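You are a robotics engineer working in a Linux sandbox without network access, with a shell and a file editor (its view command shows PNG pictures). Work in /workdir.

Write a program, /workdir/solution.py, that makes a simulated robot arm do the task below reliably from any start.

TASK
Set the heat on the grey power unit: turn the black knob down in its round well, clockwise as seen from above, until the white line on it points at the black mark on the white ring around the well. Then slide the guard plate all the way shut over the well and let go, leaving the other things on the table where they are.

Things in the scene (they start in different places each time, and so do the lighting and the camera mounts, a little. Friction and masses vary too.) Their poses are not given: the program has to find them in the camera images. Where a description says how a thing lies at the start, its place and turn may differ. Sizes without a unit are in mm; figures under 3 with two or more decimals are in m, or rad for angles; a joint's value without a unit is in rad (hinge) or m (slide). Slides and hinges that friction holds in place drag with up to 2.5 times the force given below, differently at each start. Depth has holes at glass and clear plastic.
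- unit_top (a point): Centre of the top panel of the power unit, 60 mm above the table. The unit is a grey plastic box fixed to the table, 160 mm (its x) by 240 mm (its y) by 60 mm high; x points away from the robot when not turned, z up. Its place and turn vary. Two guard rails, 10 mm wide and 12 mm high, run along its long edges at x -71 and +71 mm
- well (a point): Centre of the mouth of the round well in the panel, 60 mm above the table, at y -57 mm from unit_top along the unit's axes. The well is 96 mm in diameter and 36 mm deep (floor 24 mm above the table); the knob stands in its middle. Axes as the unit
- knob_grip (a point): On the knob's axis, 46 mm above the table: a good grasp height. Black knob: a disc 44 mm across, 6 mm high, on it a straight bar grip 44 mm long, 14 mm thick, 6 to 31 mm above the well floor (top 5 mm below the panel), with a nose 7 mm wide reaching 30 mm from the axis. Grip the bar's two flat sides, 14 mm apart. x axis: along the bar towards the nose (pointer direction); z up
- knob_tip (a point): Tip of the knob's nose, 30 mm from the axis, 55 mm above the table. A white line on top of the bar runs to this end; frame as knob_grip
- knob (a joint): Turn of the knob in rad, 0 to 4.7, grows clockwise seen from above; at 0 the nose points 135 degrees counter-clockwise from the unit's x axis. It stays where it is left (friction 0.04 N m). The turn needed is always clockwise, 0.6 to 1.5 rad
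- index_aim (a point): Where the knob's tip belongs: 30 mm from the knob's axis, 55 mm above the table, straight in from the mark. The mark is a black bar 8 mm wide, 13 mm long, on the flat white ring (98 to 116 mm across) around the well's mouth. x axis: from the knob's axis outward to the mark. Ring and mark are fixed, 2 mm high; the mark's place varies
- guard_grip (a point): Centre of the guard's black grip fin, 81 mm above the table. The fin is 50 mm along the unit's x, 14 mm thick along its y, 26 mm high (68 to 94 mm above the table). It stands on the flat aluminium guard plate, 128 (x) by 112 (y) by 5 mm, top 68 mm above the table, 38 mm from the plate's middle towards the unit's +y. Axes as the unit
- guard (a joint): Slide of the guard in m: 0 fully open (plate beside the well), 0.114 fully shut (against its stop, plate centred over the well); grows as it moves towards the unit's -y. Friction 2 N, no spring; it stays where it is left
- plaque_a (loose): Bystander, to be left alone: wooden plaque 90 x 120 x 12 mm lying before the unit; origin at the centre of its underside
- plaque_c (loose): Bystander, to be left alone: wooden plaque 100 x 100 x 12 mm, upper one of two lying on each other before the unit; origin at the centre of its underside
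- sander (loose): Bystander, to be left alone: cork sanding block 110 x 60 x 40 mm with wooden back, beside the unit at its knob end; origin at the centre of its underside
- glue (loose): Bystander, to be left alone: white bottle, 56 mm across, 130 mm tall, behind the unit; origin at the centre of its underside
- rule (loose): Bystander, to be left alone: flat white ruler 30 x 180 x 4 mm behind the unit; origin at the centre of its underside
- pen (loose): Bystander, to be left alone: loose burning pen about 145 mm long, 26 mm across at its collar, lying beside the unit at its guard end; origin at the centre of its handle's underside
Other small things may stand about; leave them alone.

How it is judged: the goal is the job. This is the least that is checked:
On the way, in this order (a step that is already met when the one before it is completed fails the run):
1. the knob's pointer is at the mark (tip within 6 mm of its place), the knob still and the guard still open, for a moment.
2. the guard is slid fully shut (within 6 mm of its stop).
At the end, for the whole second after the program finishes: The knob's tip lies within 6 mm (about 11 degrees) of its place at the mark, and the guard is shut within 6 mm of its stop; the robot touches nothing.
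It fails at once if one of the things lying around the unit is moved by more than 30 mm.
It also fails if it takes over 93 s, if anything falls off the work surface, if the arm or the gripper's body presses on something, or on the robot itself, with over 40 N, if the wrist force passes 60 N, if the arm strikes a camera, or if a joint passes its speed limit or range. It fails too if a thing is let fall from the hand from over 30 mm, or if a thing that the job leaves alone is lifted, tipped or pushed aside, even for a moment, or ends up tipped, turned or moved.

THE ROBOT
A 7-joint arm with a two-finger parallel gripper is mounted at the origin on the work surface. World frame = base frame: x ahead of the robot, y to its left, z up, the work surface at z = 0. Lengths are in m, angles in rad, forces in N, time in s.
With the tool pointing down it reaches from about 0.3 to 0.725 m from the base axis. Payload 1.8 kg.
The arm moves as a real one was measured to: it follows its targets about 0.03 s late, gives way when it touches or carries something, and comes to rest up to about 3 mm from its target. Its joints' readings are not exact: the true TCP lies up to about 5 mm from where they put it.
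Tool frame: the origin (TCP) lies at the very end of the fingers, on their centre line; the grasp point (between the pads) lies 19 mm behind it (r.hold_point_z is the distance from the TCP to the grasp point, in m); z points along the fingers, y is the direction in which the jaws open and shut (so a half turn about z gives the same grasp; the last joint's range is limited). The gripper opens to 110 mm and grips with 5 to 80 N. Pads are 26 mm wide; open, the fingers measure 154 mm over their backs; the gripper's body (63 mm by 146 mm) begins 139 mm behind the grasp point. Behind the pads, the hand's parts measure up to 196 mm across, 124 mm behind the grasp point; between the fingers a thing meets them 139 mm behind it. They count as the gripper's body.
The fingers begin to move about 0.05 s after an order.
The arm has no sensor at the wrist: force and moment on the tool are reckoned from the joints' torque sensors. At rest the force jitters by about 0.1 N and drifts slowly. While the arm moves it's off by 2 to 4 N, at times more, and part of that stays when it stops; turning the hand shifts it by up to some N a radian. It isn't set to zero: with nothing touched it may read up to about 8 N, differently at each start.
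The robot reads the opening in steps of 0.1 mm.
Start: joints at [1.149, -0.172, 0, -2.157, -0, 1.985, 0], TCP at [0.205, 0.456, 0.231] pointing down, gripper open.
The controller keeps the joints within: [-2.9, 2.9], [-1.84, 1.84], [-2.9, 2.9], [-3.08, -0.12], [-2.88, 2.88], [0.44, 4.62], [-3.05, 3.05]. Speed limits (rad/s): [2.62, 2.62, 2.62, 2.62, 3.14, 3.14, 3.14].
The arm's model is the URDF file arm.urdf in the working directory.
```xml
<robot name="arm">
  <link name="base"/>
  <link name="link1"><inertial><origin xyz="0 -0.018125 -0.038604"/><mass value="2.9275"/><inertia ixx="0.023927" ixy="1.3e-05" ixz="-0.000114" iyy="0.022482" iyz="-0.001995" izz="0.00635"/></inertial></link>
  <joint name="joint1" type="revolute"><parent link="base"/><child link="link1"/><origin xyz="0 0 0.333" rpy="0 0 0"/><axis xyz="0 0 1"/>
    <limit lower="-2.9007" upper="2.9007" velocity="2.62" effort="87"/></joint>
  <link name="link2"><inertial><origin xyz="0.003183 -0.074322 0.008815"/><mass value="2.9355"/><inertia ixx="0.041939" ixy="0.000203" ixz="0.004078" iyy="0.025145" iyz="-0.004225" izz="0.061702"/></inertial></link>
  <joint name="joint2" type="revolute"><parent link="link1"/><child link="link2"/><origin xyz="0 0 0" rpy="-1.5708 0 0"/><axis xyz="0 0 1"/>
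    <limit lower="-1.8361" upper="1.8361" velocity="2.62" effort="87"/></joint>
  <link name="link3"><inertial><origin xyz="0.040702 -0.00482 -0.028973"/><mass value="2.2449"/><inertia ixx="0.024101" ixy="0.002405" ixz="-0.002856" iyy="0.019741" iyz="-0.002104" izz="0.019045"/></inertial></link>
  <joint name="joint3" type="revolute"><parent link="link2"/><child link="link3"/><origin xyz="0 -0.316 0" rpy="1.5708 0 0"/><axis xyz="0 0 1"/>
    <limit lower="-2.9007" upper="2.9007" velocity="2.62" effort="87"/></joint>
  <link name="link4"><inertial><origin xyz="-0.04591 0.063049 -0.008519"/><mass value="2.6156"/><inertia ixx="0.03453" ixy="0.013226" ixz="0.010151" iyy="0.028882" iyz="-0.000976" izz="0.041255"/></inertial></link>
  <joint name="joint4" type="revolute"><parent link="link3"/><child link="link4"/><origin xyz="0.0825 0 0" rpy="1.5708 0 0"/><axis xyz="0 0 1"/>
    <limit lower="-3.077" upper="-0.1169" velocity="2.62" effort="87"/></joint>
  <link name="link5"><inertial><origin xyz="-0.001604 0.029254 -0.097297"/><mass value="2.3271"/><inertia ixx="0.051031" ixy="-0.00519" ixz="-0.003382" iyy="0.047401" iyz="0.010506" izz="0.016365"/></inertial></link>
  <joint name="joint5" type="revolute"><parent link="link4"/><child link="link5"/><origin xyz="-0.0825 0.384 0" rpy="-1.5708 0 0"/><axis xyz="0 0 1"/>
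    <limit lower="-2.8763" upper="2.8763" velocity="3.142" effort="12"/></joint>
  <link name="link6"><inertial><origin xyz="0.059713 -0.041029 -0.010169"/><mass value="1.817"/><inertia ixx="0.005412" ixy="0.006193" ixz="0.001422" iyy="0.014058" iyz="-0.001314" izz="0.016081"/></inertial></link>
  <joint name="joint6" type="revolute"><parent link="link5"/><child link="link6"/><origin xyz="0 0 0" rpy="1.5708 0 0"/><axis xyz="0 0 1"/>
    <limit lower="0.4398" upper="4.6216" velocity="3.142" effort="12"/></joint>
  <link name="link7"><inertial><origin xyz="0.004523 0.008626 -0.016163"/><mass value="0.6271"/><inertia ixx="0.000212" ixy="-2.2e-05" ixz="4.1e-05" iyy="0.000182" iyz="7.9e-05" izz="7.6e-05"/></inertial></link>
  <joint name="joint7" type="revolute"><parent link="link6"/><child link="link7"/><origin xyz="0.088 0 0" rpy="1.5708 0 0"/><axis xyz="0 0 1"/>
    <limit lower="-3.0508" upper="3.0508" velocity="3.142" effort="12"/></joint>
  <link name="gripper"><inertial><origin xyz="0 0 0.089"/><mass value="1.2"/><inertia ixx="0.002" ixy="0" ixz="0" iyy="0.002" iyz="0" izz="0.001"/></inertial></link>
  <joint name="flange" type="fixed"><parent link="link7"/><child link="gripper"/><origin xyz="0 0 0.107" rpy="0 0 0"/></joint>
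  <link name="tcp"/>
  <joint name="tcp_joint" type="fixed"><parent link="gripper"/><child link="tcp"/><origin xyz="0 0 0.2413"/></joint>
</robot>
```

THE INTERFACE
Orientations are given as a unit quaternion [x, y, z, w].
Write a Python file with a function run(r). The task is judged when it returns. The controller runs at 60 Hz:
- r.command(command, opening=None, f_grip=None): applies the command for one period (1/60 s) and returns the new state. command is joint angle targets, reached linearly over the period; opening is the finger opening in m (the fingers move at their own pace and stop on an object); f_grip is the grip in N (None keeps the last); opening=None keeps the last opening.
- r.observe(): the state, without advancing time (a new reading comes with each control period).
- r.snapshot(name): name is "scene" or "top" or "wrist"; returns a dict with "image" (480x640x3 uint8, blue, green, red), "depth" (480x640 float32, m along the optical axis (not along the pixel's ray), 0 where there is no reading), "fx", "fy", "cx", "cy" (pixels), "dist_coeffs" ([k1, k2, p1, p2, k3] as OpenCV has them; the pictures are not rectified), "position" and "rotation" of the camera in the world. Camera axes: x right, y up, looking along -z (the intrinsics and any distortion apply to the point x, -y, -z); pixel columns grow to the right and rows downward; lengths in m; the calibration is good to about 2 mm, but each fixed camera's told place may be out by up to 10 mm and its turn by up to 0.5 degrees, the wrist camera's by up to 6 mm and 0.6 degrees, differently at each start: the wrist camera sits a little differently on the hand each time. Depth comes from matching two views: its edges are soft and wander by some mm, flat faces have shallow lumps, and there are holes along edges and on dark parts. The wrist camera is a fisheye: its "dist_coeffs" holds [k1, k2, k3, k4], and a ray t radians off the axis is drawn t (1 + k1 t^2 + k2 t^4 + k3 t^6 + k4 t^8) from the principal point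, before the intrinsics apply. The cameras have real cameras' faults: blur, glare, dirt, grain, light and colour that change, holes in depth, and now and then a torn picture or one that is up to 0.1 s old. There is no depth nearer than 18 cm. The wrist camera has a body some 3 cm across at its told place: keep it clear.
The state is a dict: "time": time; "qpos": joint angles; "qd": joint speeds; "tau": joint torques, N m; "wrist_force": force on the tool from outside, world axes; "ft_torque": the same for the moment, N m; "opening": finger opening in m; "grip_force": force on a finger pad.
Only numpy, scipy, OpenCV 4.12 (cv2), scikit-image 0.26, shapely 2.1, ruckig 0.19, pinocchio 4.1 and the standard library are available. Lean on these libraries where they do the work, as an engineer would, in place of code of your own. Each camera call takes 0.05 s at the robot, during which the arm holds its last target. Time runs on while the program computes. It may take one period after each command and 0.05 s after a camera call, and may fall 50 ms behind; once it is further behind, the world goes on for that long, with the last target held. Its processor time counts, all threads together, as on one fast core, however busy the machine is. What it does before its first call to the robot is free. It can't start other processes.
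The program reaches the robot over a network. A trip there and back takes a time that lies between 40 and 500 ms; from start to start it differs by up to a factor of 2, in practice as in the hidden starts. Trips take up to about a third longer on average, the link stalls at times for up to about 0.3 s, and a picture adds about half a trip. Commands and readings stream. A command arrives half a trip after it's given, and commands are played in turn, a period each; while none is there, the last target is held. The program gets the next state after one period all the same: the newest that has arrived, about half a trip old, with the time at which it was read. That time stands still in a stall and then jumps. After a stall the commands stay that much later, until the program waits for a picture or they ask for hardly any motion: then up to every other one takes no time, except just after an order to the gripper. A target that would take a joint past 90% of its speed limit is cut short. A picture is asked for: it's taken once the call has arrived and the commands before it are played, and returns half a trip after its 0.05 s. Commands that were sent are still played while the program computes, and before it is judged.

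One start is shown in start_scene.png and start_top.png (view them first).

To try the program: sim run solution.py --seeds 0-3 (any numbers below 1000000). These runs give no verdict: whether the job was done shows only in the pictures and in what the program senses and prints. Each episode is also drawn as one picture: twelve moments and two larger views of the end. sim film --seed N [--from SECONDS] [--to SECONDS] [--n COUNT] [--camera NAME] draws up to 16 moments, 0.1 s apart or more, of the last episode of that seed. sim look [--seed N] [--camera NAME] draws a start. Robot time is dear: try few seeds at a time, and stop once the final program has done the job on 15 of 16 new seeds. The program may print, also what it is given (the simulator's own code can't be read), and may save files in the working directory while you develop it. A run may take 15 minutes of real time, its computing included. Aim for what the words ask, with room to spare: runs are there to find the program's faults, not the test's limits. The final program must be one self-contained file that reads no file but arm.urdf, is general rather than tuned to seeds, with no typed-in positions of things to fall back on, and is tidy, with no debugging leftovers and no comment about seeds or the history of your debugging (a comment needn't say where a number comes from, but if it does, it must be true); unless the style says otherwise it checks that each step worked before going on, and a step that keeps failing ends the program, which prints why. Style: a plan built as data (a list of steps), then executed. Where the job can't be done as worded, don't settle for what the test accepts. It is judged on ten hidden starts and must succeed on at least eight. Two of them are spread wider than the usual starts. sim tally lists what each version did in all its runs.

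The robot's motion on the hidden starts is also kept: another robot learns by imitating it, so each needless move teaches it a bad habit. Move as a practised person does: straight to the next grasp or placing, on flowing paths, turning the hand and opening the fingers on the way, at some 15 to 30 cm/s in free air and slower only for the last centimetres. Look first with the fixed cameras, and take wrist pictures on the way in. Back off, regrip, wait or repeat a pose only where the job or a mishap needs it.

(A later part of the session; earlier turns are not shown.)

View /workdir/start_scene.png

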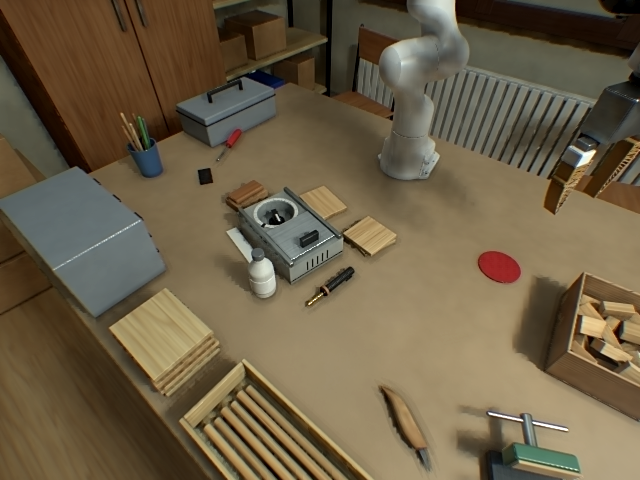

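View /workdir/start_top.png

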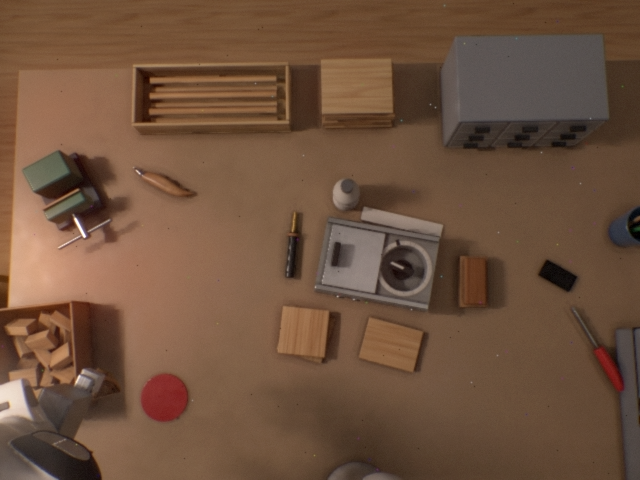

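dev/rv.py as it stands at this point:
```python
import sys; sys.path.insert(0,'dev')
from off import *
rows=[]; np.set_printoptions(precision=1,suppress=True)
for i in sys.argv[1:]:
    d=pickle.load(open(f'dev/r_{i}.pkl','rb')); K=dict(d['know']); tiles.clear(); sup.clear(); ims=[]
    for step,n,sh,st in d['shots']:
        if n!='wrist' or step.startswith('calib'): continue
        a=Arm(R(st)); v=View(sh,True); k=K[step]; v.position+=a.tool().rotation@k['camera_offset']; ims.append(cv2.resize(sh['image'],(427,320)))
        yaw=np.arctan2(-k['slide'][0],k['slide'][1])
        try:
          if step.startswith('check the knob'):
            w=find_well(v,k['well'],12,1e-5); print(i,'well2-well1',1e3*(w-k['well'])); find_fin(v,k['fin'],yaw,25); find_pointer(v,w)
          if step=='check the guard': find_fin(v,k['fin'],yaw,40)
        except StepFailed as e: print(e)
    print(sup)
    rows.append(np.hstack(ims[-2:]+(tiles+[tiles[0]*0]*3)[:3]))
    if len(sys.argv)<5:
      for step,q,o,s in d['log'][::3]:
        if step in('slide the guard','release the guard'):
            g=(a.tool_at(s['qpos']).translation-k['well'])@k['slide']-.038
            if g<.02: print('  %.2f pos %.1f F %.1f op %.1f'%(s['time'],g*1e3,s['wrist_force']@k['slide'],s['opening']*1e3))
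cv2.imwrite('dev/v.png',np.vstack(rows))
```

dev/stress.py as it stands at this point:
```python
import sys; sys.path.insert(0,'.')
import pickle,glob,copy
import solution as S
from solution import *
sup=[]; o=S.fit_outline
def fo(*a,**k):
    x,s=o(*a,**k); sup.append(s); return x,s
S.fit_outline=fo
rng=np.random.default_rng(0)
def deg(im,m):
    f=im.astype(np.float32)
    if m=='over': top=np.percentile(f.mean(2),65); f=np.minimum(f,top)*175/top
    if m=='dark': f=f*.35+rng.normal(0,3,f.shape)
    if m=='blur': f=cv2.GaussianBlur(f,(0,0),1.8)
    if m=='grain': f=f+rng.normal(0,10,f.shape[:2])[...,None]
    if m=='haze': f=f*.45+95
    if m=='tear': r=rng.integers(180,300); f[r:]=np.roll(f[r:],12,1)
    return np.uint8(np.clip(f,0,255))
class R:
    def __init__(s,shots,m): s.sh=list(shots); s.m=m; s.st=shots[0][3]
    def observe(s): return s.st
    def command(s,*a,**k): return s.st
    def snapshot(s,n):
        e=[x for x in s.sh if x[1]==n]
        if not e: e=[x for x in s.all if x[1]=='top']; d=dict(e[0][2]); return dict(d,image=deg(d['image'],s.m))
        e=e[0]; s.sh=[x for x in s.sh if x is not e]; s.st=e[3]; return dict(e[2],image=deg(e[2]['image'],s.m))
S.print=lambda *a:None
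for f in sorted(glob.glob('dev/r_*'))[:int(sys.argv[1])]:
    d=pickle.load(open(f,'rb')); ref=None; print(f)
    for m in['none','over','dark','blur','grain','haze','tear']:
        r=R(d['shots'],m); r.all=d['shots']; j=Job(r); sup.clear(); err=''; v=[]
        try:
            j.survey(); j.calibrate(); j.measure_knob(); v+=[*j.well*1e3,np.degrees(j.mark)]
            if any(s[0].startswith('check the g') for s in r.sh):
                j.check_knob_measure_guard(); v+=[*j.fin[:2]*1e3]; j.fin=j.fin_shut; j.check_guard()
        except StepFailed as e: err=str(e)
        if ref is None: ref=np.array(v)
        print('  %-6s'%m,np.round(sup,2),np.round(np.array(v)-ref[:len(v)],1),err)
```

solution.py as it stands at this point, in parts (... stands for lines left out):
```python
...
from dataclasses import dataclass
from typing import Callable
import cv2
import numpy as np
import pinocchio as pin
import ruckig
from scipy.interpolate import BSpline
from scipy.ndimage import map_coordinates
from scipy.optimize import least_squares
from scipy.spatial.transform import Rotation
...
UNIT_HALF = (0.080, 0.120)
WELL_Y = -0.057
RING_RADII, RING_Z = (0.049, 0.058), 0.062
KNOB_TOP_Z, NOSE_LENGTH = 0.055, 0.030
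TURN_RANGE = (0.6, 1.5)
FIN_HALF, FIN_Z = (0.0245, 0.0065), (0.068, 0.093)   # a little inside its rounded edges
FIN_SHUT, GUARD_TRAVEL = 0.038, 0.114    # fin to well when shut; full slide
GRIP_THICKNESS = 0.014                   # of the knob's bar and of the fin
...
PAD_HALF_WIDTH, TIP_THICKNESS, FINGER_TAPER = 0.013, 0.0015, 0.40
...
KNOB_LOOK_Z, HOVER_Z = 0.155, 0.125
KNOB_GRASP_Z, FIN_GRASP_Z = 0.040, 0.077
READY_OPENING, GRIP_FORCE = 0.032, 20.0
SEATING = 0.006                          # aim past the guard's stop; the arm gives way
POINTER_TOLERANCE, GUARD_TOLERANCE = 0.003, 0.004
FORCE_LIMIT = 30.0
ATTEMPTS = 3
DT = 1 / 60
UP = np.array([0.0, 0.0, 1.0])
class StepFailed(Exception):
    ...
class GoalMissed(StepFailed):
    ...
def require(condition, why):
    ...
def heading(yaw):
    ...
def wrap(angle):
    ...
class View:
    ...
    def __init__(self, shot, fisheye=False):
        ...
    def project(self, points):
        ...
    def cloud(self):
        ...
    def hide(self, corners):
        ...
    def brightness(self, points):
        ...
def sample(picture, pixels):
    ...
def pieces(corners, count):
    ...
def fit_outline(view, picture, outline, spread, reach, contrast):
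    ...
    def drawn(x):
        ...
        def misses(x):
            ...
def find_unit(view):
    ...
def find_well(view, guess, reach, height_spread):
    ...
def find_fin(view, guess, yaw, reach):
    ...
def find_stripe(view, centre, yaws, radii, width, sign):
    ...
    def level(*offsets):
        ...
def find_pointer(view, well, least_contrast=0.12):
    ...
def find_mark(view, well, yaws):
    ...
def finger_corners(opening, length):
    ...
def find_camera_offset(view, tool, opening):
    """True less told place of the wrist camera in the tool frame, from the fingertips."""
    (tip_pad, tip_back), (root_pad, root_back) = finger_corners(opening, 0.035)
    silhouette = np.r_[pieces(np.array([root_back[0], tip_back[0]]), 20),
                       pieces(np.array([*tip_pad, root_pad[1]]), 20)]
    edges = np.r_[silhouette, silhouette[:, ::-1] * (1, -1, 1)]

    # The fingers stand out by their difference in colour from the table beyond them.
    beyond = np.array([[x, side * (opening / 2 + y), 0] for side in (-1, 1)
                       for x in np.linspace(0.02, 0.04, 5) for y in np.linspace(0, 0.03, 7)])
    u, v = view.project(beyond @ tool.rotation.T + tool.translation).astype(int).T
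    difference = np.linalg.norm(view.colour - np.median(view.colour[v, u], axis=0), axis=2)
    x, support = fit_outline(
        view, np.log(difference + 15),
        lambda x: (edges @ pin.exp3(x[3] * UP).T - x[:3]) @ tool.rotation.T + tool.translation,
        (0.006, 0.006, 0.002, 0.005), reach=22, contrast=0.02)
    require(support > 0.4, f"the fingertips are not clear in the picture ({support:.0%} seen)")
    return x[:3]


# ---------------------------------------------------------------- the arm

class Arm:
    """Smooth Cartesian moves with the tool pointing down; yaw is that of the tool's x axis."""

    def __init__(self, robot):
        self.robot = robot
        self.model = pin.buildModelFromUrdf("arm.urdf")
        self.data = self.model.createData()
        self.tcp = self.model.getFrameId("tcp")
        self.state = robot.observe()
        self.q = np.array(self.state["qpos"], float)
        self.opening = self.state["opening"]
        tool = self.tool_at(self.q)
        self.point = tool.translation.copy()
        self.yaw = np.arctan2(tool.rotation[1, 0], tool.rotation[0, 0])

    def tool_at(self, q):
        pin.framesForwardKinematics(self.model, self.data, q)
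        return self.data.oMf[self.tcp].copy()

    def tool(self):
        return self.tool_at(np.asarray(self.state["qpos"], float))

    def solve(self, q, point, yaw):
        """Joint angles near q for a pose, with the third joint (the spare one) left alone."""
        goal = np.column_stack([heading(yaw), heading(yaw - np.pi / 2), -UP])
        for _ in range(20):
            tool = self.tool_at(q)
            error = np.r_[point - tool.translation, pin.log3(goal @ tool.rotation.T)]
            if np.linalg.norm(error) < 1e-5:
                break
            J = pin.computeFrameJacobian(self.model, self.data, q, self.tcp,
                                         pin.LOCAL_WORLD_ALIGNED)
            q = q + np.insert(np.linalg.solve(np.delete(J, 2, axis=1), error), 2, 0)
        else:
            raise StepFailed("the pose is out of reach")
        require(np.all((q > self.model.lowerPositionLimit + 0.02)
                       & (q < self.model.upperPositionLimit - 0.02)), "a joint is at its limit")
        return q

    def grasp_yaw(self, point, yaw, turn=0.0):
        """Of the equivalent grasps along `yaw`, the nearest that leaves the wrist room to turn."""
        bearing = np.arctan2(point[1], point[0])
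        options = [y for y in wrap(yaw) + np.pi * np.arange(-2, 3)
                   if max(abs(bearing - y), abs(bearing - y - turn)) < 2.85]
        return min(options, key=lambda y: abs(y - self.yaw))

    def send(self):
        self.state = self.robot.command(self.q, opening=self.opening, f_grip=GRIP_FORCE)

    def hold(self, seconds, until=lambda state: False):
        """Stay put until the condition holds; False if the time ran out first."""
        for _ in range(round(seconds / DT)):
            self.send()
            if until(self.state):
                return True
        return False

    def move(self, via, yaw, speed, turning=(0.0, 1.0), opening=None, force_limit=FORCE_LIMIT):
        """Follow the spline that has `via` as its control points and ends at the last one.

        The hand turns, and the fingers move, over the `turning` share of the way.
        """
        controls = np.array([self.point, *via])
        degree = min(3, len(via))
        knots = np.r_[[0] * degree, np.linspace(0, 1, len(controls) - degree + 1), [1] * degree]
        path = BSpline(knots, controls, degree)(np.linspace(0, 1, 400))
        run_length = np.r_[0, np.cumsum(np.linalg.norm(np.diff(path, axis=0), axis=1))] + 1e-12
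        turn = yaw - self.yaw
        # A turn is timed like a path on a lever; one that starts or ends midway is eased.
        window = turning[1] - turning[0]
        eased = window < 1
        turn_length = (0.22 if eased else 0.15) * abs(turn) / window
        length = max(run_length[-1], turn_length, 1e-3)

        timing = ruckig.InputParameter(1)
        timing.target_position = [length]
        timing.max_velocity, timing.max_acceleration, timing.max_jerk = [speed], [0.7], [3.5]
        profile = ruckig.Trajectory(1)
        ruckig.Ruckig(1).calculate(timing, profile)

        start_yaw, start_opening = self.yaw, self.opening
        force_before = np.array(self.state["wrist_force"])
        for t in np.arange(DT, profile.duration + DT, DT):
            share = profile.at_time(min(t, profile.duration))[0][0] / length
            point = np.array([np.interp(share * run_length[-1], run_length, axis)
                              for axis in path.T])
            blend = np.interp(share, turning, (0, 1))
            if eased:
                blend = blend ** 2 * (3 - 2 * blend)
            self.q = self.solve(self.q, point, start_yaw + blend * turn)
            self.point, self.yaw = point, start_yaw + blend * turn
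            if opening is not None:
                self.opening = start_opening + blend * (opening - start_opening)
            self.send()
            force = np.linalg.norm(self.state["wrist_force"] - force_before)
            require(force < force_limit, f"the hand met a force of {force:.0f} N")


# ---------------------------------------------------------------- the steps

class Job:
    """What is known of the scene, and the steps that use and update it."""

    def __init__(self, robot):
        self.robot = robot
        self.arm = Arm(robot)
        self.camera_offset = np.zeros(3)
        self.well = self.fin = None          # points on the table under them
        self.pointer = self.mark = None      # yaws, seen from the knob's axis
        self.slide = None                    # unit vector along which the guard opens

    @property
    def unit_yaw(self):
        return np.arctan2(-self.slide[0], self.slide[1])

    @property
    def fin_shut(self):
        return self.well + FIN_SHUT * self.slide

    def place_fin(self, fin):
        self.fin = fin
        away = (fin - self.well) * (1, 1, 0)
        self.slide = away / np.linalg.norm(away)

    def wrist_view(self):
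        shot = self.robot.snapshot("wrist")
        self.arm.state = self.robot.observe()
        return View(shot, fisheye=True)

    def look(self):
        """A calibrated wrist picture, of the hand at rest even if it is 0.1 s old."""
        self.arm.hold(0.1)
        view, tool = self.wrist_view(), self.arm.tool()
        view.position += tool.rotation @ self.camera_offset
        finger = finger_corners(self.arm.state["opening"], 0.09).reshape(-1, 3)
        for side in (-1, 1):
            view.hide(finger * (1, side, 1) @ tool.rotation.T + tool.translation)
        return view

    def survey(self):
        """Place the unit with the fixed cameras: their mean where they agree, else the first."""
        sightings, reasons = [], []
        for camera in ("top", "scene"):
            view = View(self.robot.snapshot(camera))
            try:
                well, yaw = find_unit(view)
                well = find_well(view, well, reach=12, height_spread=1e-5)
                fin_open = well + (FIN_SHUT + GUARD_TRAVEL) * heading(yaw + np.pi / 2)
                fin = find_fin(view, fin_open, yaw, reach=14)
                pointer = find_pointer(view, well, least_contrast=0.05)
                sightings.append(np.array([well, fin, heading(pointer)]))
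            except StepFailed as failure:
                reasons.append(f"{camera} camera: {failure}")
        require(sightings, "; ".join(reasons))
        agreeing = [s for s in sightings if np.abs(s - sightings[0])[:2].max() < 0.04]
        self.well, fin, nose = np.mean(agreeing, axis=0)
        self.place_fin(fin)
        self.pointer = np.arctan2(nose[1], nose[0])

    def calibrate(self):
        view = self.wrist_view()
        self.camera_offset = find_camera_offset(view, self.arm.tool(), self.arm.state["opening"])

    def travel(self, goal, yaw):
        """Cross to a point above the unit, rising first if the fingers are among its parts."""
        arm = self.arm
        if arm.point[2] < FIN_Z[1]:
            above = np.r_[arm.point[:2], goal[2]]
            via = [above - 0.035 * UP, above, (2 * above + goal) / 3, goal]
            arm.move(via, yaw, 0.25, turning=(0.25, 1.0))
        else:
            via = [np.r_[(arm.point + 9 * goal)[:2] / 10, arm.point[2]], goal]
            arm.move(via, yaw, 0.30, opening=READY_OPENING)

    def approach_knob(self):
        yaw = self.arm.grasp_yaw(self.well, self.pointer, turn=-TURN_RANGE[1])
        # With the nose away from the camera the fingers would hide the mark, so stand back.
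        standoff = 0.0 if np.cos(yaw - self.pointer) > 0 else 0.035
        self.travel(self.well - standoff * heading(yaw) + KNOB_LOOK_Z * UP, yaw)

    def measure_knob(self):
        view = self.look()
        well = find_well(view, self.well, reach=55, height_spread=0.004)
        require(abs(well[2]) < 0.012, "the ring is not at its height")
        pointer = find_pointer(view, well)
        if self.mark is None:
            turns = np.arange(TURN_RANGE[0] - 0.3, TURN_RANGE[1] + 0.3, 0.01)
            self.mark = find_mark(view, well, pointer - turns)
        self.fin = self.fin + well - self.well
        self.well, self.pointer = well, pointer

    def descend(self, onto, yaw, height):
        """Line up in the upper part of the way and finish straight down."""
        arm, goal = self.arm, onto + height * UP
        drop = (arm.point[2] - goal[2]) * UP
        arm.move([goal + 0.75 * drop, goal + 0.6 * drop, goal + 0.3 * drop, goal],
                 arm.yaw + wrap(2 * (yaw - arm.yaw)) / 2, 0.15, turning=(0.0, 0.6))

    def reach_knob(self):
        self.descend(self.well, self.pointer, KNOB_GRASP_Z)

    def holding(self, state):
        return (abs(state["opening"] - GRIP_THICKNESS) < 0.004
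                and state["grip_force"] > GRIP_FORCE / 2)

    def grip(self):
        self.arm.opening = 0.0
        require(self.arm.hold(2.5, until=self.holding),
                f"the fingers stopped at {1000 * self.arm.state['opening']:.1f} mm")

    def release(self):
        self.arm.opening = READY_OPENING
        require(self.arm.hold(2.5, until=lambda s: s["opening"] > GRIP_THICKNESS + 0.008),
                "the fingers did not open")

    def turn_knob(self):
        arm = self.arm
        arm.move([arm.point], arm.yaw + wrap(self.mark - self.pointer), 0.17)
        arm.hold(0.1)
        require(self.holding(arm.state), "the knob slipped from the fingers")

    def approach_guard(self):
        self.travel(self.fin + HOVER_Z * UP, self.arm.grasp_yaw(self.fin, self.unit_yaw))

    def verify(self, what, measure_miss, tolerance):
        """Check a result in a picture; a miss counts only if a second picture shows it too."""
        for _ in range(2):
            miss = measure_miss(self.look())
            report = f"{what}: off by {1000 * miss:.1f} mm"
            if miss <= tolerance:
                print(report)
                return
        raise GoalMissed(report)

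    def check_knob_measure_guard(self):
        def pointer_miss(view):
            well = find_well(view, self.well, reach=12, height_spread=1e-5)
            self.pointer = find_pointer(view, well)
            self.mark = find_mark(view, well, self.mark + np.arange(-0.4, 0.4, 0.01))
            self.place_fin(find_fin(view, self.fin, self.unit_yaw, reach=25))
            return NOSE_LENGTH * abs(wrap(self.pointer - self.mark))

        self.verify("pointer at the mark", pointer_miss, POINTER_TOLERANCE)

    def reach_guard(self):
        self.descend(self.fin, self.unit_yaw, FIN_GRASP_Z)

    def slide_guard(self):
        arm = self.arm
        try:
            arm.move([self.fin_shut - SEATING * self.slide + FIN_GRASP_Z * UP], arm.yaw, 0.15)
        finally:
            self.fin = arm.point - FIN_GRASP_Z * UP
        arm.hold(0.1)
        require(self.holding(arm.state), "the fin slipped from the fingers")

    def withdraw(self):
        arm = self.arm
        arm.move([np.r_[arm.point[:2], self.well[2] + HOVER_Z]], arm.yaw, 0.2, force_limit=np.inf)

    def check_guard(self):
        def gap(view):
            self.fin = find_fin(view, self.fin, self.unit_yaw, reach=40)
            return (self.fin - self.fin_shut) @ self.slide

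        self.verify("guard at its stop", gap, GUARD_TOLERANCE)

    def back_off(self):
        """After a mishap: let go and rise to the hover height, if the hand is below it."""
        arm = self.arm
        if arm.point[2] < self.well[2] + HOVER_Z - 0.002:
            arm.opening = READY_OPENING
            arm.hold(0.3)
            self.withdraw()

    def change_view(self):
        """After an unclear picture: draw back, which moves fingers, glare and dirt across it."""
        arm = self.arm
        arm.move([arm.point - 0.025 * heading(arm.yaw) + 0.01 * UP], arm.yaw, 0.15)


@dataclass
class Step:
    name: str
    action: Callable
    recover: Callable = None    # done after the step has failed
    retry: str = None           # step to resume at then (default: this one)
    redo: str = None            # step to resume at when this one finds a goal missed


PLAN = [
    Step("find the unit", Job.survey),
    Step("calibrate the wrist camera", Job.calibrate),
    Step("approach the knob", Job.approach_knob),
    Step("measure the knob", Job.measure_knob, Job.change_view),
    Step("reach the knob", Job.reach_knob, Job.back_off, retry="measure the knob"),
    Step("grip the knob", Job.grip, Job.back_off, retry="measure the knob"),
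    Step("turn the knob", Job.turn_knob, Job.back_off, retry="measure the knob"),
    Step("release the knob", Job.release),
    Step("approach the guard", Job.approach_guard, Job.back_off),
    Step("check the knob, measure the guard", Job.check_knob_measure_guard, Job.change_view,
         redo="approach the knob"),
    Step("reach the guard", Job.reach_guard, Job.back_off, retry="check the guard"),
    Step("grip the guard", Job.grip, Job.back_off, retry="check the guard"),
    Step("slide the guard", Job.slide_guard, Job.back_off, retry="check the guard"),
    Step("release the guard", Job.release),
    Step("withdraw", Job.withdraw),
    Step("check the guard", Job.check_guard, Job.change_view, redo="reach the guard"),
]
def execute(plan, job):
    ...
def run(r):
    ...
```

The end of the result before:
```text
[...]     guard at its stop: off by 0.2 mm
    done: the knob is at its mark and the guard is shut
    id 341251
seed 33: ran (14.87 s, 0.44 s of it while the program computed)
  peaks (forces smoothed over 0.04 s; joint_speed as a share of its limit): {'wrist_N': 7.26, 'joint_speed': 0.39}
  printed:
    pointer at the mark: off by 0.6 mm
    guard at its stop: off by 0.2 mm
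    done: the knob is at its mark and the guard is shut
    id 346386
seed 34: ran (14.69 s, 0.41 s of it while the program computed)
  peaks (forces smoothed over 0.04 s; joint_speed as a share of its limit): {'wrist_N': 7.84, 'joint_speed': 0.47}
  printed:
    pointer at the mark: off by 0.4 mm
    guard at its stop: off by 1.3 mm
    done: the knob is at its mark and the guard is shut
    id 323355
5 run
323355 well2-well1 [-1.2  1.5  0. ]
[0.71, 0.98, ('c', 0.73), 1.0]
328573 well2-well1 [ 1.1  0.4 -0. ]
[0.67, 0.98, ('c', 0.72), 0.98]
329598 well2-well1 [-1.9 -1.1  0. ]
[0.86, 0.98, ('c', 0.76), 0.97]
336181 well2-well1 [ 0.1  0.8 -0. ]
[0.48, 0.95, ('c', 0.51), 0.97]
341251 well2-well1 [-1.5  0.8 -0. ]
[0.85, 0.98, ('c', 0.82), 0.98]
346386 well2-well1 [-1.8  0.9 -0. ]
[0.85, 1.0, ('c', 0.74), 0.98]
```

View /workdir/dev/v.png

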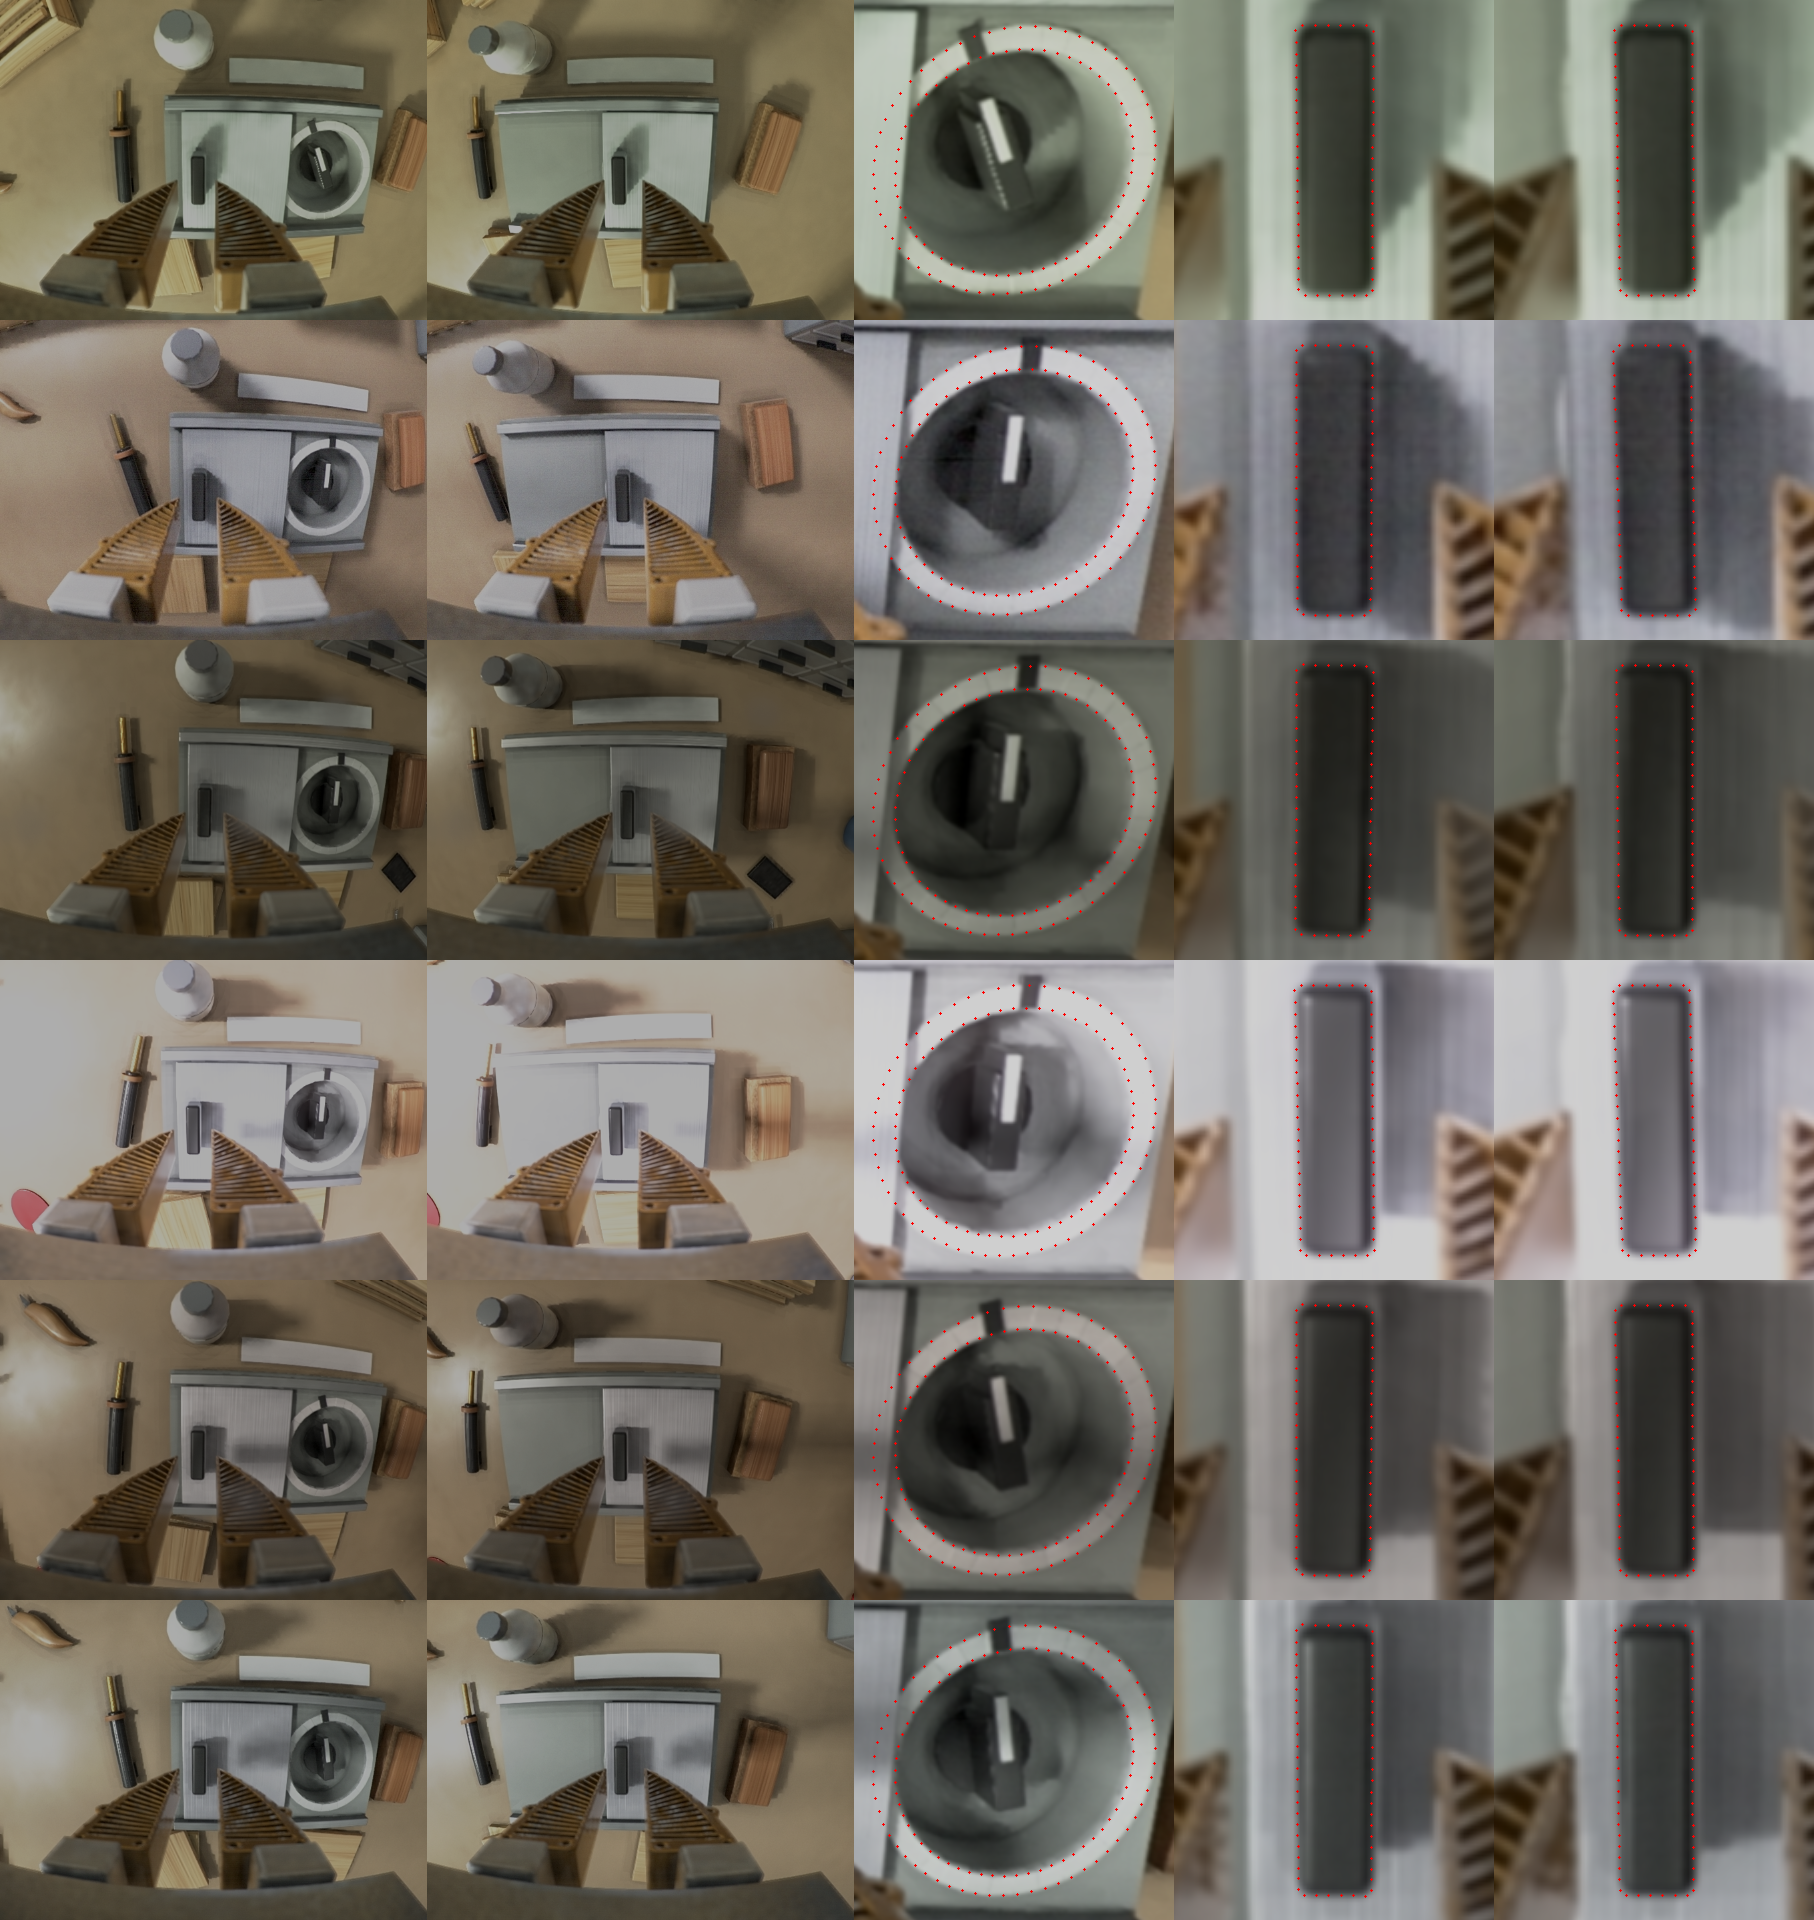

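```bash
cd /workdir; sed -i "s/,'haze','tear'\]/,'haze']/" dev/stress.py; python dev/stress.py 6 2>&1 | grep -vE "none|dark|blur"; python dev/rv.py 323355 328573 | head -30
(cat solution.py; cat <<'E'
_once=set()
def first(k):
    f=k not in _once; _once.add(k); return f
def _turn(job):
    m=job.mark; job.mark=m+.3*first('t'); Job.turn_knob(job); job.mark=m
def _slide(job):
    global SEATING
    SEATING=-.012 if first('s') else .006; Job.slide_guard(job)
def _reach(job):
    job.descend(job.fin,job.unit_yaw,.105) if first('r') else Job.reach_guard(job)
def _unclear(k,f):
    def g(job):
        require(not first(k),'injected'); f(job)
    return g
for st in PLAN:
    if st.name=='turn the knob': st.action=_turn
    if st.name=='slide the guard': st.action=_slide
    if st.name=='reach the guard': st.action=_reach
    if st.name.startswith(('measure','check')): st.action=_unclear(st.name,st.action)
E
) > dev/fault.py; sim run dev/fault.py --seeds 6
```

```bash
cd /workdir; awk 'length>100{print FILENAME": "FNR}' solution.py; sed -n '1,50p;255,520p' solution.py
```

```text
dev/r_323355.pkl
  over   [0.75 1.   0.71 1.   0.9  0.35 0.32 0.95 0.93] [-0.8 -0.3 -2.2  0.3 -0.4  0.7] 
  grain  [0.89 1.   0.84 1.   0.8  0.82 0.75 0.98 0.97] [ 0.1  0.1  0.3 -0.1 -0.1 -0. ] 
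  haze   [0.84 1.   0.82 1.   0.88 0.76 0.75 1.   1.  ] [ 0.   0.1 -0.2 -0.1  0.  -0. ] 
dev/r_328573.pkl
  over   [0.24 1.   0.34 0.93 0.82 0.42 0.38 0.97 0.95] [-0.2 -0.4  1.3  0.5 -0.  -0. ] 
  grain  [0.81 0.98 0.92 0.95 0.89 0.8  0.68 1.   1.  ] [ 0.1  0.2 -0.3 -0.1  0.  -0. ] 
  haze   [0.88 1.   0.92 1.   0.92 0.81 0.68 1.   1.  ] [ 0.1  0.2 -0.1 -0.1  0.1 -0. ] 
dev/r_329598.pkl
  over   [0.56 0.93 0.57 0.95 0.96 0.53 0.52 0.97 0.95] [-0.1 -0.5  0.9  0.3 -0.  -0. ] 
  grain  [0.86 0.82 0.92 0.96 0.91 0.82 0.82 0.97 0.97] [-0.   0.2 -0.  -0.1  0.2  0. ] 
  haze   [0.89 0.98 0.89 1.   0.98 0.87] [] the mark is not clear in the picture
dev/r_336181.pkl
  over   [0.26 0.85 0.32 0.58 1.   0.28 0.31 1.   0.98] [ 0.2 -0.5 -4.9 -0.8 -1.4  0.1] 
  grain  [0.8  0.83 0.88 0.85 0.92 0.43 0.52 1.   0.98] [-0.1 -0.2 -3.4 -0.7 -1.   0.1] 
  haze   [0.86 1.   0.86 0.96 0.99 0.47 0.48 0.95 0.97] [-0.1  0.1  0.4  0.1  0.3 -0. ] 
dev/r_341251.pkl
  over   [0.33 0.98 0.3  0.69 0.96 0.47 0.57 0.97 0.97] [-0.1 -0.5 -0.7  0.1 -0.4 -0.1] 
  grain  [0.84 0.97 0.82 0.96 0.9  0.85 0.84 0.98 0.98] [-0.  -0.1 -0.8  0.  -0.2  0. ] 
  haze   [0.84 1.   0.83 1.   0.99 0.82 0.84 1.   1.  ] [ 0.   0.2 -0.1 -0.1  0.1  0. ] 
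dev/r_346386.pkl
  over   [0.27 1.   0.25 0.9  0.9  0.42 0.48 1.   1.  ] [ 0.1  0.  -2.7 -0.7 -1.  -0. ] 
  grain  [0.86 1.   0.84 0.94 0.93 0.88 0.87 1.   1.  ] [-0.  -0.1 -0.7  0.2  0.2  0.1] 
  haze   [0.87 1.   0.84 1.   0.99 0.83 0.84 1.   1.  ] [ 0.   0.2 -0.3 -0.   0.2  0. ] 
323355 well2-well1 [-1.2  1.5  0. ]
[0.71, 0.98, ('c', 0.73), 1.0]
  11.60 pos 18.1 F 3.3 op 12.2
  11.63 pos 13.1 F 2.4 op 12.2
  11.68 pos 7.2 F 2.2 op 12.2
  11.76 pos 0.8 F 5.6 op 12.2
  11.80 pos 0.7 F 8.8 op 12.3
  11.85 pos 0.8 F 7.5 op 12.2
  11.90 pos 0.7 F 8.6 op 12.3
  11.93 pos 0.7 F 8.5 op 12.3
  12.00 pos 0.7 F 8.4 op 12.3
  12.05 pos 0.7 F 7.5 op 12.9
  12.10 pos -0.8 F 2.0 op 23.0
328573 well2-well1 [ 1.1  0.4 -0. ]
[0.67, 0.98, ('c', 0.72), 0.98]
  11.68 pos 15.2 F 3.2 op 12.1
  11.72 pos 9.1 F 3.4 op 12.1
  11.80 pos 0.4 F 2.2 op 12.1
  11.85 pos -1.6 F 4.3 op 12.2
  11.89 pos -1.5 F 3.4 op 12.1
  11.94 pos -1.5 F 3.0 op 12.1
  11.99 pos -1.5 F 2.9 op 12.1
  12.06 pos -1.5 F 2.8 op 12.1
  12.11 pos -1.5 F 2.9 op 12.1
  12.13 pos -1.5 F 1.9 op 13.7
  12.17 pos -2.2 F -0.2 op 21.0
seed 6: ran (28.55 s, 0.28 s of it while the program computed)
  peaks (forces smoothed over 0.04 s; joint_speed as a share of its limit): {'wrist_N': 5.29, 'joint_speed': 0.47}
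  printed:
    'measure the knob' failed: injected
    'check the knob, measure the guard' failed: injected
    'check the knob, measure the guard' failed: pointer at the mark: off by 8.9 mm
    pointer at the mark: off by 0.3 mm
    'grip the guard' failed: the fingers stopped at 0.5 mm
    'check the guard' failed: injected
    'check the guard' failed: guard at its stop: off by 113.0 mm
    'check the guard' failed: guard at its stop: off by 12.1 mm
    giving up: 'check the guard' failed 3 times
seed 6 drawn, picture: /workdir/pics/film_29_6.png
1 run
```

```text
"""Turn the power unit's knob to its mark, then slide the guard shut.

The job is the list PLAN near the end of the file; run() executes it.  The fixed
cameras place the unit roughly.  The wrist camera, calibrated on the fingertips
it sees, measures the knob and the guard on the way in and checks each result.
Units: m, rad, N, s.
"""
from dataclasses import dataclass
from typing import Callable

import cv2
import numpy as np
import pinocchio as pin
import ruckig
from scipy.interpolate import BSpline
from scipy.ndimage import map_coordinates
from scipy.optimize import least_squares
from scipy.spatial.transform import Rotation

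cv2.setNumThreads(1)

# The unit's shape.  Heights are measured from the table.
UNIT_HALF = (0.080, 0.120)
WELL_Y = -0.057
RING_RADII, RING_Z = (0.049, 0.058), 0.062
KNOB_TOP_Z, NOSE_LENGTH = 0.055, 0.030
TURN_RANGE = (0.6, 1.5)
FIN_HALF, FIN_Z = (0.0245, 0.0065), (0.068, 0.093)   # a little inside its rounded edges
FIN_SHUT, GUARD_TRAVEL = 0.038, 0.114    # fin to well when shut; full slide
GRIP_THICKNESS = 0.014                   # of the knob's bar and of the fin

# The fingers' shape near their tips.
PAD_HALF_WIDTH, TIP_THICKNESS, FINGER_TAPER = 0.013, 0.0015, 0.40

# How the job is done.  Heights are those of the fingertips.
KNOB_LOOK_Z, HOVER_Z = 0.155, 0.125
KNOB_GRASP_Z, FIN_GRASP_Z = 0.040, 0.077
READY_OPENING, GRIP_FORCE = 0.032, 20.0
SEATING = 0.006                          # aim past the guard's stop; the arm gives way
POINTER_TOLERANCE, GUARD_TOLERANCE = 0.003, 0.004
FORCE_LIMIT = 30.0
ATTEMPTS = 3

DT = 1 / 60
UP = np.array([0.0, 0.0, 1.0])


class StepFailed(Exception):
    """A step did not have its effect; the message says why."""

    return yaw


def finger_corners(opening, length):
    """Corners of the +y finger's last `length` in the tool frame: (tip|root, pad|back, +x|-x)."""
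    return np.array([[[(x, opening / 2 + y, -z) for x in (PAD_HALF_WIDTH, -PAD_HALF_WIDTH)]
                      for y in (0, TIP_THICKNESS + FINGER_TAPER * z)] for z in (0, length)])


def find_camera_offset(view, tool, opening):
    """True less told place of the wrist camera in the tool frame, from the fingertips."""
    (tip_pad, tip_back), (root_pad, root_back) = finger_corners(opening, 0.035)
    silhouette = np.r_[pieces(np.array([root_back[0], tip_back[0]]), 20),
                       pieces(np.array([*tip_pad, root_pad[1]]), 20)]
    edges = np.r_[silhouette, silhouette[:, ::-1] * (1, -1, 1)]

    # The fingers stand out by their difference in colour from the table beyond them.
    beyond = np.array([[x, side * (opening / 2 + y), 0] for side in (-1, 1)
                       for x in np.linspace(0.02, 0.04, 5) for y in np.linspace(0, 0.03, 7)])
    u, v = view.project(beyond @ tool.rotation.T + tool.translation).astype(int).T
    difference = np.linalg.norm(view.colour - np.median(view.colour[v, u], axis=0), axis=2)
    x, support = fit_outline(
        view, np.log(difference + 15),
        lambda x: (edges @ pin.exp3(x[3] * UP).T - x[:3]) @ tool.rotation.T + tool.translation,
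        (0.006, 0.006, 0.002, 0.005), reach=22, contrast=0.02)
    require(support > 0.4, f"the fingertips are not clear in the picture ({support:.0%} seen)")
    return x[:3]


# ---------------------------------------------------------------- the arm

class Arm:
    """Smooth Cartesian moves with the tool pointing down; yaw is that of the tool's x axis."""

    def __init__(self, robot):
        self.robot = robot
        self.model = pin.buildModelFromUrdf("arm.urdf")
        self.data = self.model.createData()
        self.tcp = self.model.getFrameId("tcp")
        self.state = robot.observe()
        self.q = np.array(self.state["qpos"], float)
        self.opening = self.state["opening"]
        tool = self.tool_at(self.q)
        self.point = tool.translation.copy()
        self.yaw = np.arctan2(tool.rotation[1, 0], tool.rotation[0, 0])

    def tool_at(self, q):
        pin.framesForwardKinematics(self.model, self.data, q)
        return self.data.oMf[self.tcp].copy()

    def tool(self):
        return self.tool_at(np.asarray(self.state["qpos"], float))

    def solve(self, q, point, yaw):
        """Joint angles near q for a pose, with the third joint (the spare one) left alone."""
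        goal = np.column_stack([heading(yaw), heading(yaw - np.pi / 2), -UP])
        for _ in range(20):
            tool = self.tool_at(q)
            error = np.r_[point - tool.translation, pin.log3(goal @ tool.rotation.T)]
            if np.linalg.norm(error) < 1e-5:
                break
            J = pin.computeFrameJacobian(self.model, self.data, q, self.tcp,
                                         pin.LOCAL_WORLD_ALIGNED)
            q = q + np.insert(np.linalg.solve(np.delete(J, 2, axis=1), error), 2, 0)
        else:
            raise StepFailed("the pose is out of reach")
        require(np.all((q > self.model.lowerPositionLimit + 0.02)
                       & (q < self.model.upperPositionLimit - 0.02)), "a joint is at its limit")
        return q

    def grasp_yaw(self, point, yaw, turn=0.0):
        """Of the equivalent grasps along `yaw`, the nearest that leaves the wrist room to turn."""
        bearing = np.arctan2(point[1], point[0])
        options = [y for y in wrap(yaw) + np.pi * np.arange(-2, 3)
                   if max(abs(bearing - y), abs(bearing - y - turn)) < 2.85]
        return min(options, key=lambda y: abs(y - self.yaw))

    def send(self):
        self.state = self.robot.command(self.q, opening=self.opening, f_grip=GRIP_FORCE)

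    def hold(self, seconds, until=lambda state: False):
        """Stay put until the condition holds; False if the time ran out first."""
        for _ in range(round(seconds / DT)):
            self.send()
            if until(self.state):
                return True
        return False

    def move(self, via, yaw, speed, turning=(0.0, 1.0), opening=None, force_limit=FORCE_LIMIT):
        """Follow the spline that has `via` as its control points and ends at the last one.

        The hand turns, and the fingers move, over the `turning` share of the way.
        """
        controls = np.array([self.point, *via])
        degree = min(3, len(via))
        knots = np.r_[[0] * degree, np.linspace(0, 1, len(controls) - degree + 1), [1] * degree]
        path = BSpline(knots, controls, degree)(np.linspace(0, 1, 400))
        run_length = np.r_[0, np.cumsum(np.linalg.norm(np.diff(path, axis=0), axis=1))] + 1e-12
        turn = yaw - self.yaw
        # A turn is timed like a path on a lever; one that starts or ends midway is eased.
        window = turning[1] - turning[0]
        eased = window < 1
        turn_length = (0.22 if eased else 0.15) * abs(turn) / window
        length = max(run_length[-1], turn_length, 1e-3)

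        timing = ruckig.InputParameter(1)
        timing.target_position = [length]
        timing.max_velocity, timing.max_acceleration, timing.max_jerk = [speed], [0.7], [3.5]
        profile = ruckig.Trajectory(1)
        ruckig.Ruckig(1).calculate(timing, profile)

        start_yaw, start_opening = self.yaw, self.opening
        force_before = np.array(self.state["wrist_force"])
        for t in np.arange(DT, profile.duration + DT, DT):
            share = profile.at_time(min(t, profile.duration))[0][0] / length
            point = np.array([np.interp(share * run_length[-1], run_length, axis)
                              for axis in path.T])
            blend = np.interp(share, turning, (0, 1))
            if eased:
                blend = blend ** 2 * (3 - 2 * blend)
            self.q = self.solve(self.q, point, start_yaw + blend * turn)
            self.point, self.yaw = point, start_yaw + blend * turn
            if opening is not None:
                self.opening = start_opening + blend * (opening - start_opening)
            self.send()
            force = np.linalg.norm(self.state["wrist_force"] - force_before)
            require(force < force_limit, f"the hand met a force of {force:.0f} N")


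# ---------------------------------------------------------------- the steps

class Job:
    """What is known of the scene, and the steps that use and update it."""

    def __init__(self, robot):
        self.robot = robot
        self.arm = Arm(robot)
        self.camera_offset = np.zeros(3)
        self.well = self.fin = None          # points on the table under them
        self.pointer = self.mark = None      # yaws, seen from the knob's axis
        self.slide = None                    # unit vector along which the guard opens

    @property
    def unit_yaw(self):
        return np.arctan2(-self.slide[0], self.slide[1])

    @property
    def fin_shut(self):
        return self.well + FIN_SHUT * self.slide

    def place_fin(self, fin):
        self.fin = fin
        away = (fin - self.well) * (1, 1, 0)
        self.slide = away / np.linalg.norm(away)

    def wrist_view(self):
        shot = self.robot.snapshot("wrist")
        self.arm.state = self.robot.observe()
        return View(shot, fisheye=True)

    def look(self):
        """A calibrated wrist picture, of the hand at rest even if it is 0.1 s old."""
        self.arm.hold(0.1)
        view, tool = self.wrist_view(), self.arm.tool()
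        view.position += tool.rotation @ self.camera_offset
        finger = finger_corners(self.arm.state["opening"], 0.09).reshape(-1, 3)
        for side in (-1, 1):
            view.hide(finger * (1, side, 1) @ tool.rotation.T + tool.translation)
        return view

    def survey(self):
        """Place the unit with the fixed cameras: their mean where they agree, else the first."""
        sightings, reasons = [], []
        for camera in ("top", "scene"):
            view = View(self.robot.snapshot(camera))
            try:
                well, yaw = find_unit(view)
                well = find_well(view, well, reach=12, height_spread=1e-5)
                fin_open = well + (FIN_SHUT + GUARD_TRAVEL) * heading(yaw + np.pi / 2)
                fin = find_fin(view, fin_open, yaw, reach=14)
                pointer = find_pointer(view, well, least_contrast=0.05)
                sightings.append(np.array([well, fin, heading(pointer)]))
            except StepFailed as failure:
                reasons.append(f"{camera} camera: {failure}")
        require(sightings, "; ".join(reasons))
        agreeing = [s for s in sightings if np.abs(s - sightings[0])[:2].max() < 0.04]
        self.well, fin, nose = np.mean(agreeing, axis=0)
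        self.place_fin(fin)
        self.pointer = np.arctan2(nose[1], nose[0])

    def calibrate(self):
        view = self.wrist_view()
        self.camera_offset = find_camera_offset(view, self.arm.tool(), self.arm.state["opening"])

    def travel(self, goal, yaw):
        """Cross to a point above the unit, rising first if the fingers are among its parts."""
        arm = self.arm
        if arm.point[2] < FIN_Z[1]:
            above = np.r_[arm.point[:2], goal[2]]
            via = [above - 0.035 * UP, above, (2 * above + goal) / 3, goal]
            arm.move(via, yaw, 0.25, turning=(0.25, 1.0))
        else:
            via = [np.r_[(arm.point + 9 * goal)[:2] / 10, arm.point[2]], goal]
            arm.move(via, yaw, 0.30, opening=READY_OPENING)

    def approach_knob(self):
        yaw = self.arm.grasp_yaw(self.well, self.pointer, turn=-TURN_RANGE[1])
        # With the nose away from the camera the fingers would hide the mark, so stand back.
        standoff = 0.0 if np.cos(yaw - self.pointer) > 0 else 0.035
        self.travel(self.well - standoff * heading(yaw) + KNOB_LOOK_Z * UP, yaw)

    def measure_knob(self):
        view = self.look()
        well = find_well(view, self.well, reach=55, height_spread=0.004)
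        require(abs(well[2]) < 0.012, "the ring is not at its height")
        pointer = find_pointer(view, well)
        if self.mark is None:
            turns = np.arange(TURN_RANGE[0] - 0.3, TURN_RANGE[1] + 0.3, 0.01)
            self.mark = find_mark(view, well, pointer - turns)
        self.fin = self.fin + well - self.well
        self.well, self.pointer = well, pointer

    def descend(self, onto, yaw, height):
        """Line up in the upper part of the way and finish straight down."""
        arm, goal = self.arm, onto + height * UP
        drop = (arm.point[2] - goal[2]) * UP
        arm.move([goal + 0.75 * drop, goal + 0.6 * drop, goal + 0.3 * drop, goal],
                 arm.yaw + wrap(2 * (yaw - arm.yaw)) / 2, 0.15, turning=(0.0, 0.6))

    def reach_knob(self):
        self.descend(self.well, self.pointer, KNOB_GRASP_Z)

    def holding(self, state):
        return (abs(state["opening"] - GRIP_THICKNESS) < 0.004
                and state["grip_force"] > GRIP_FORCE / 2)

    def grip(self):
        self.arm.opening = 0.0
        require(self.arm.hold(2.5, until=self.holding),
                f"the fingers stopped at {1000 * self.arm.state['opening']:.1f} mm")

    def release(self):
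        self.arm.opening = READY_OPENING
        require(self.arm.hold(2.5, until=lambda s: s["opening"] > GRIP_THICKNESS + 0.008),
                "the fingers did not open")

    def turn_knob(self):
        arm = self.arm
        arm.move([arm.point], arm.yaw + wrap(self.mark - self.pointer), 0.17)
        arm.hold(0.1)
        require(self.holding(arm.state), "the knob slipped from the fingers")

    def approach_guard(self):
        self.travel(self.fin + HOVER_Z * UP, self.arm.grasp_yaw(self.fin, self.unit_yaw))

    def verify(self, what, measure_miss, tolerance):
        """Check a result in a picture; a miss counts only if a second picture shows it too."""
        for _ in range(2):
            miss = measure_miss(self.look())
            report = f"{what}: off by {1000 * miss:.1f} mm"
            if miss <= tolerance:
                print(report)
                return
        raise GoalMissed(report)

    def check_knob_measure_guard(self):
```

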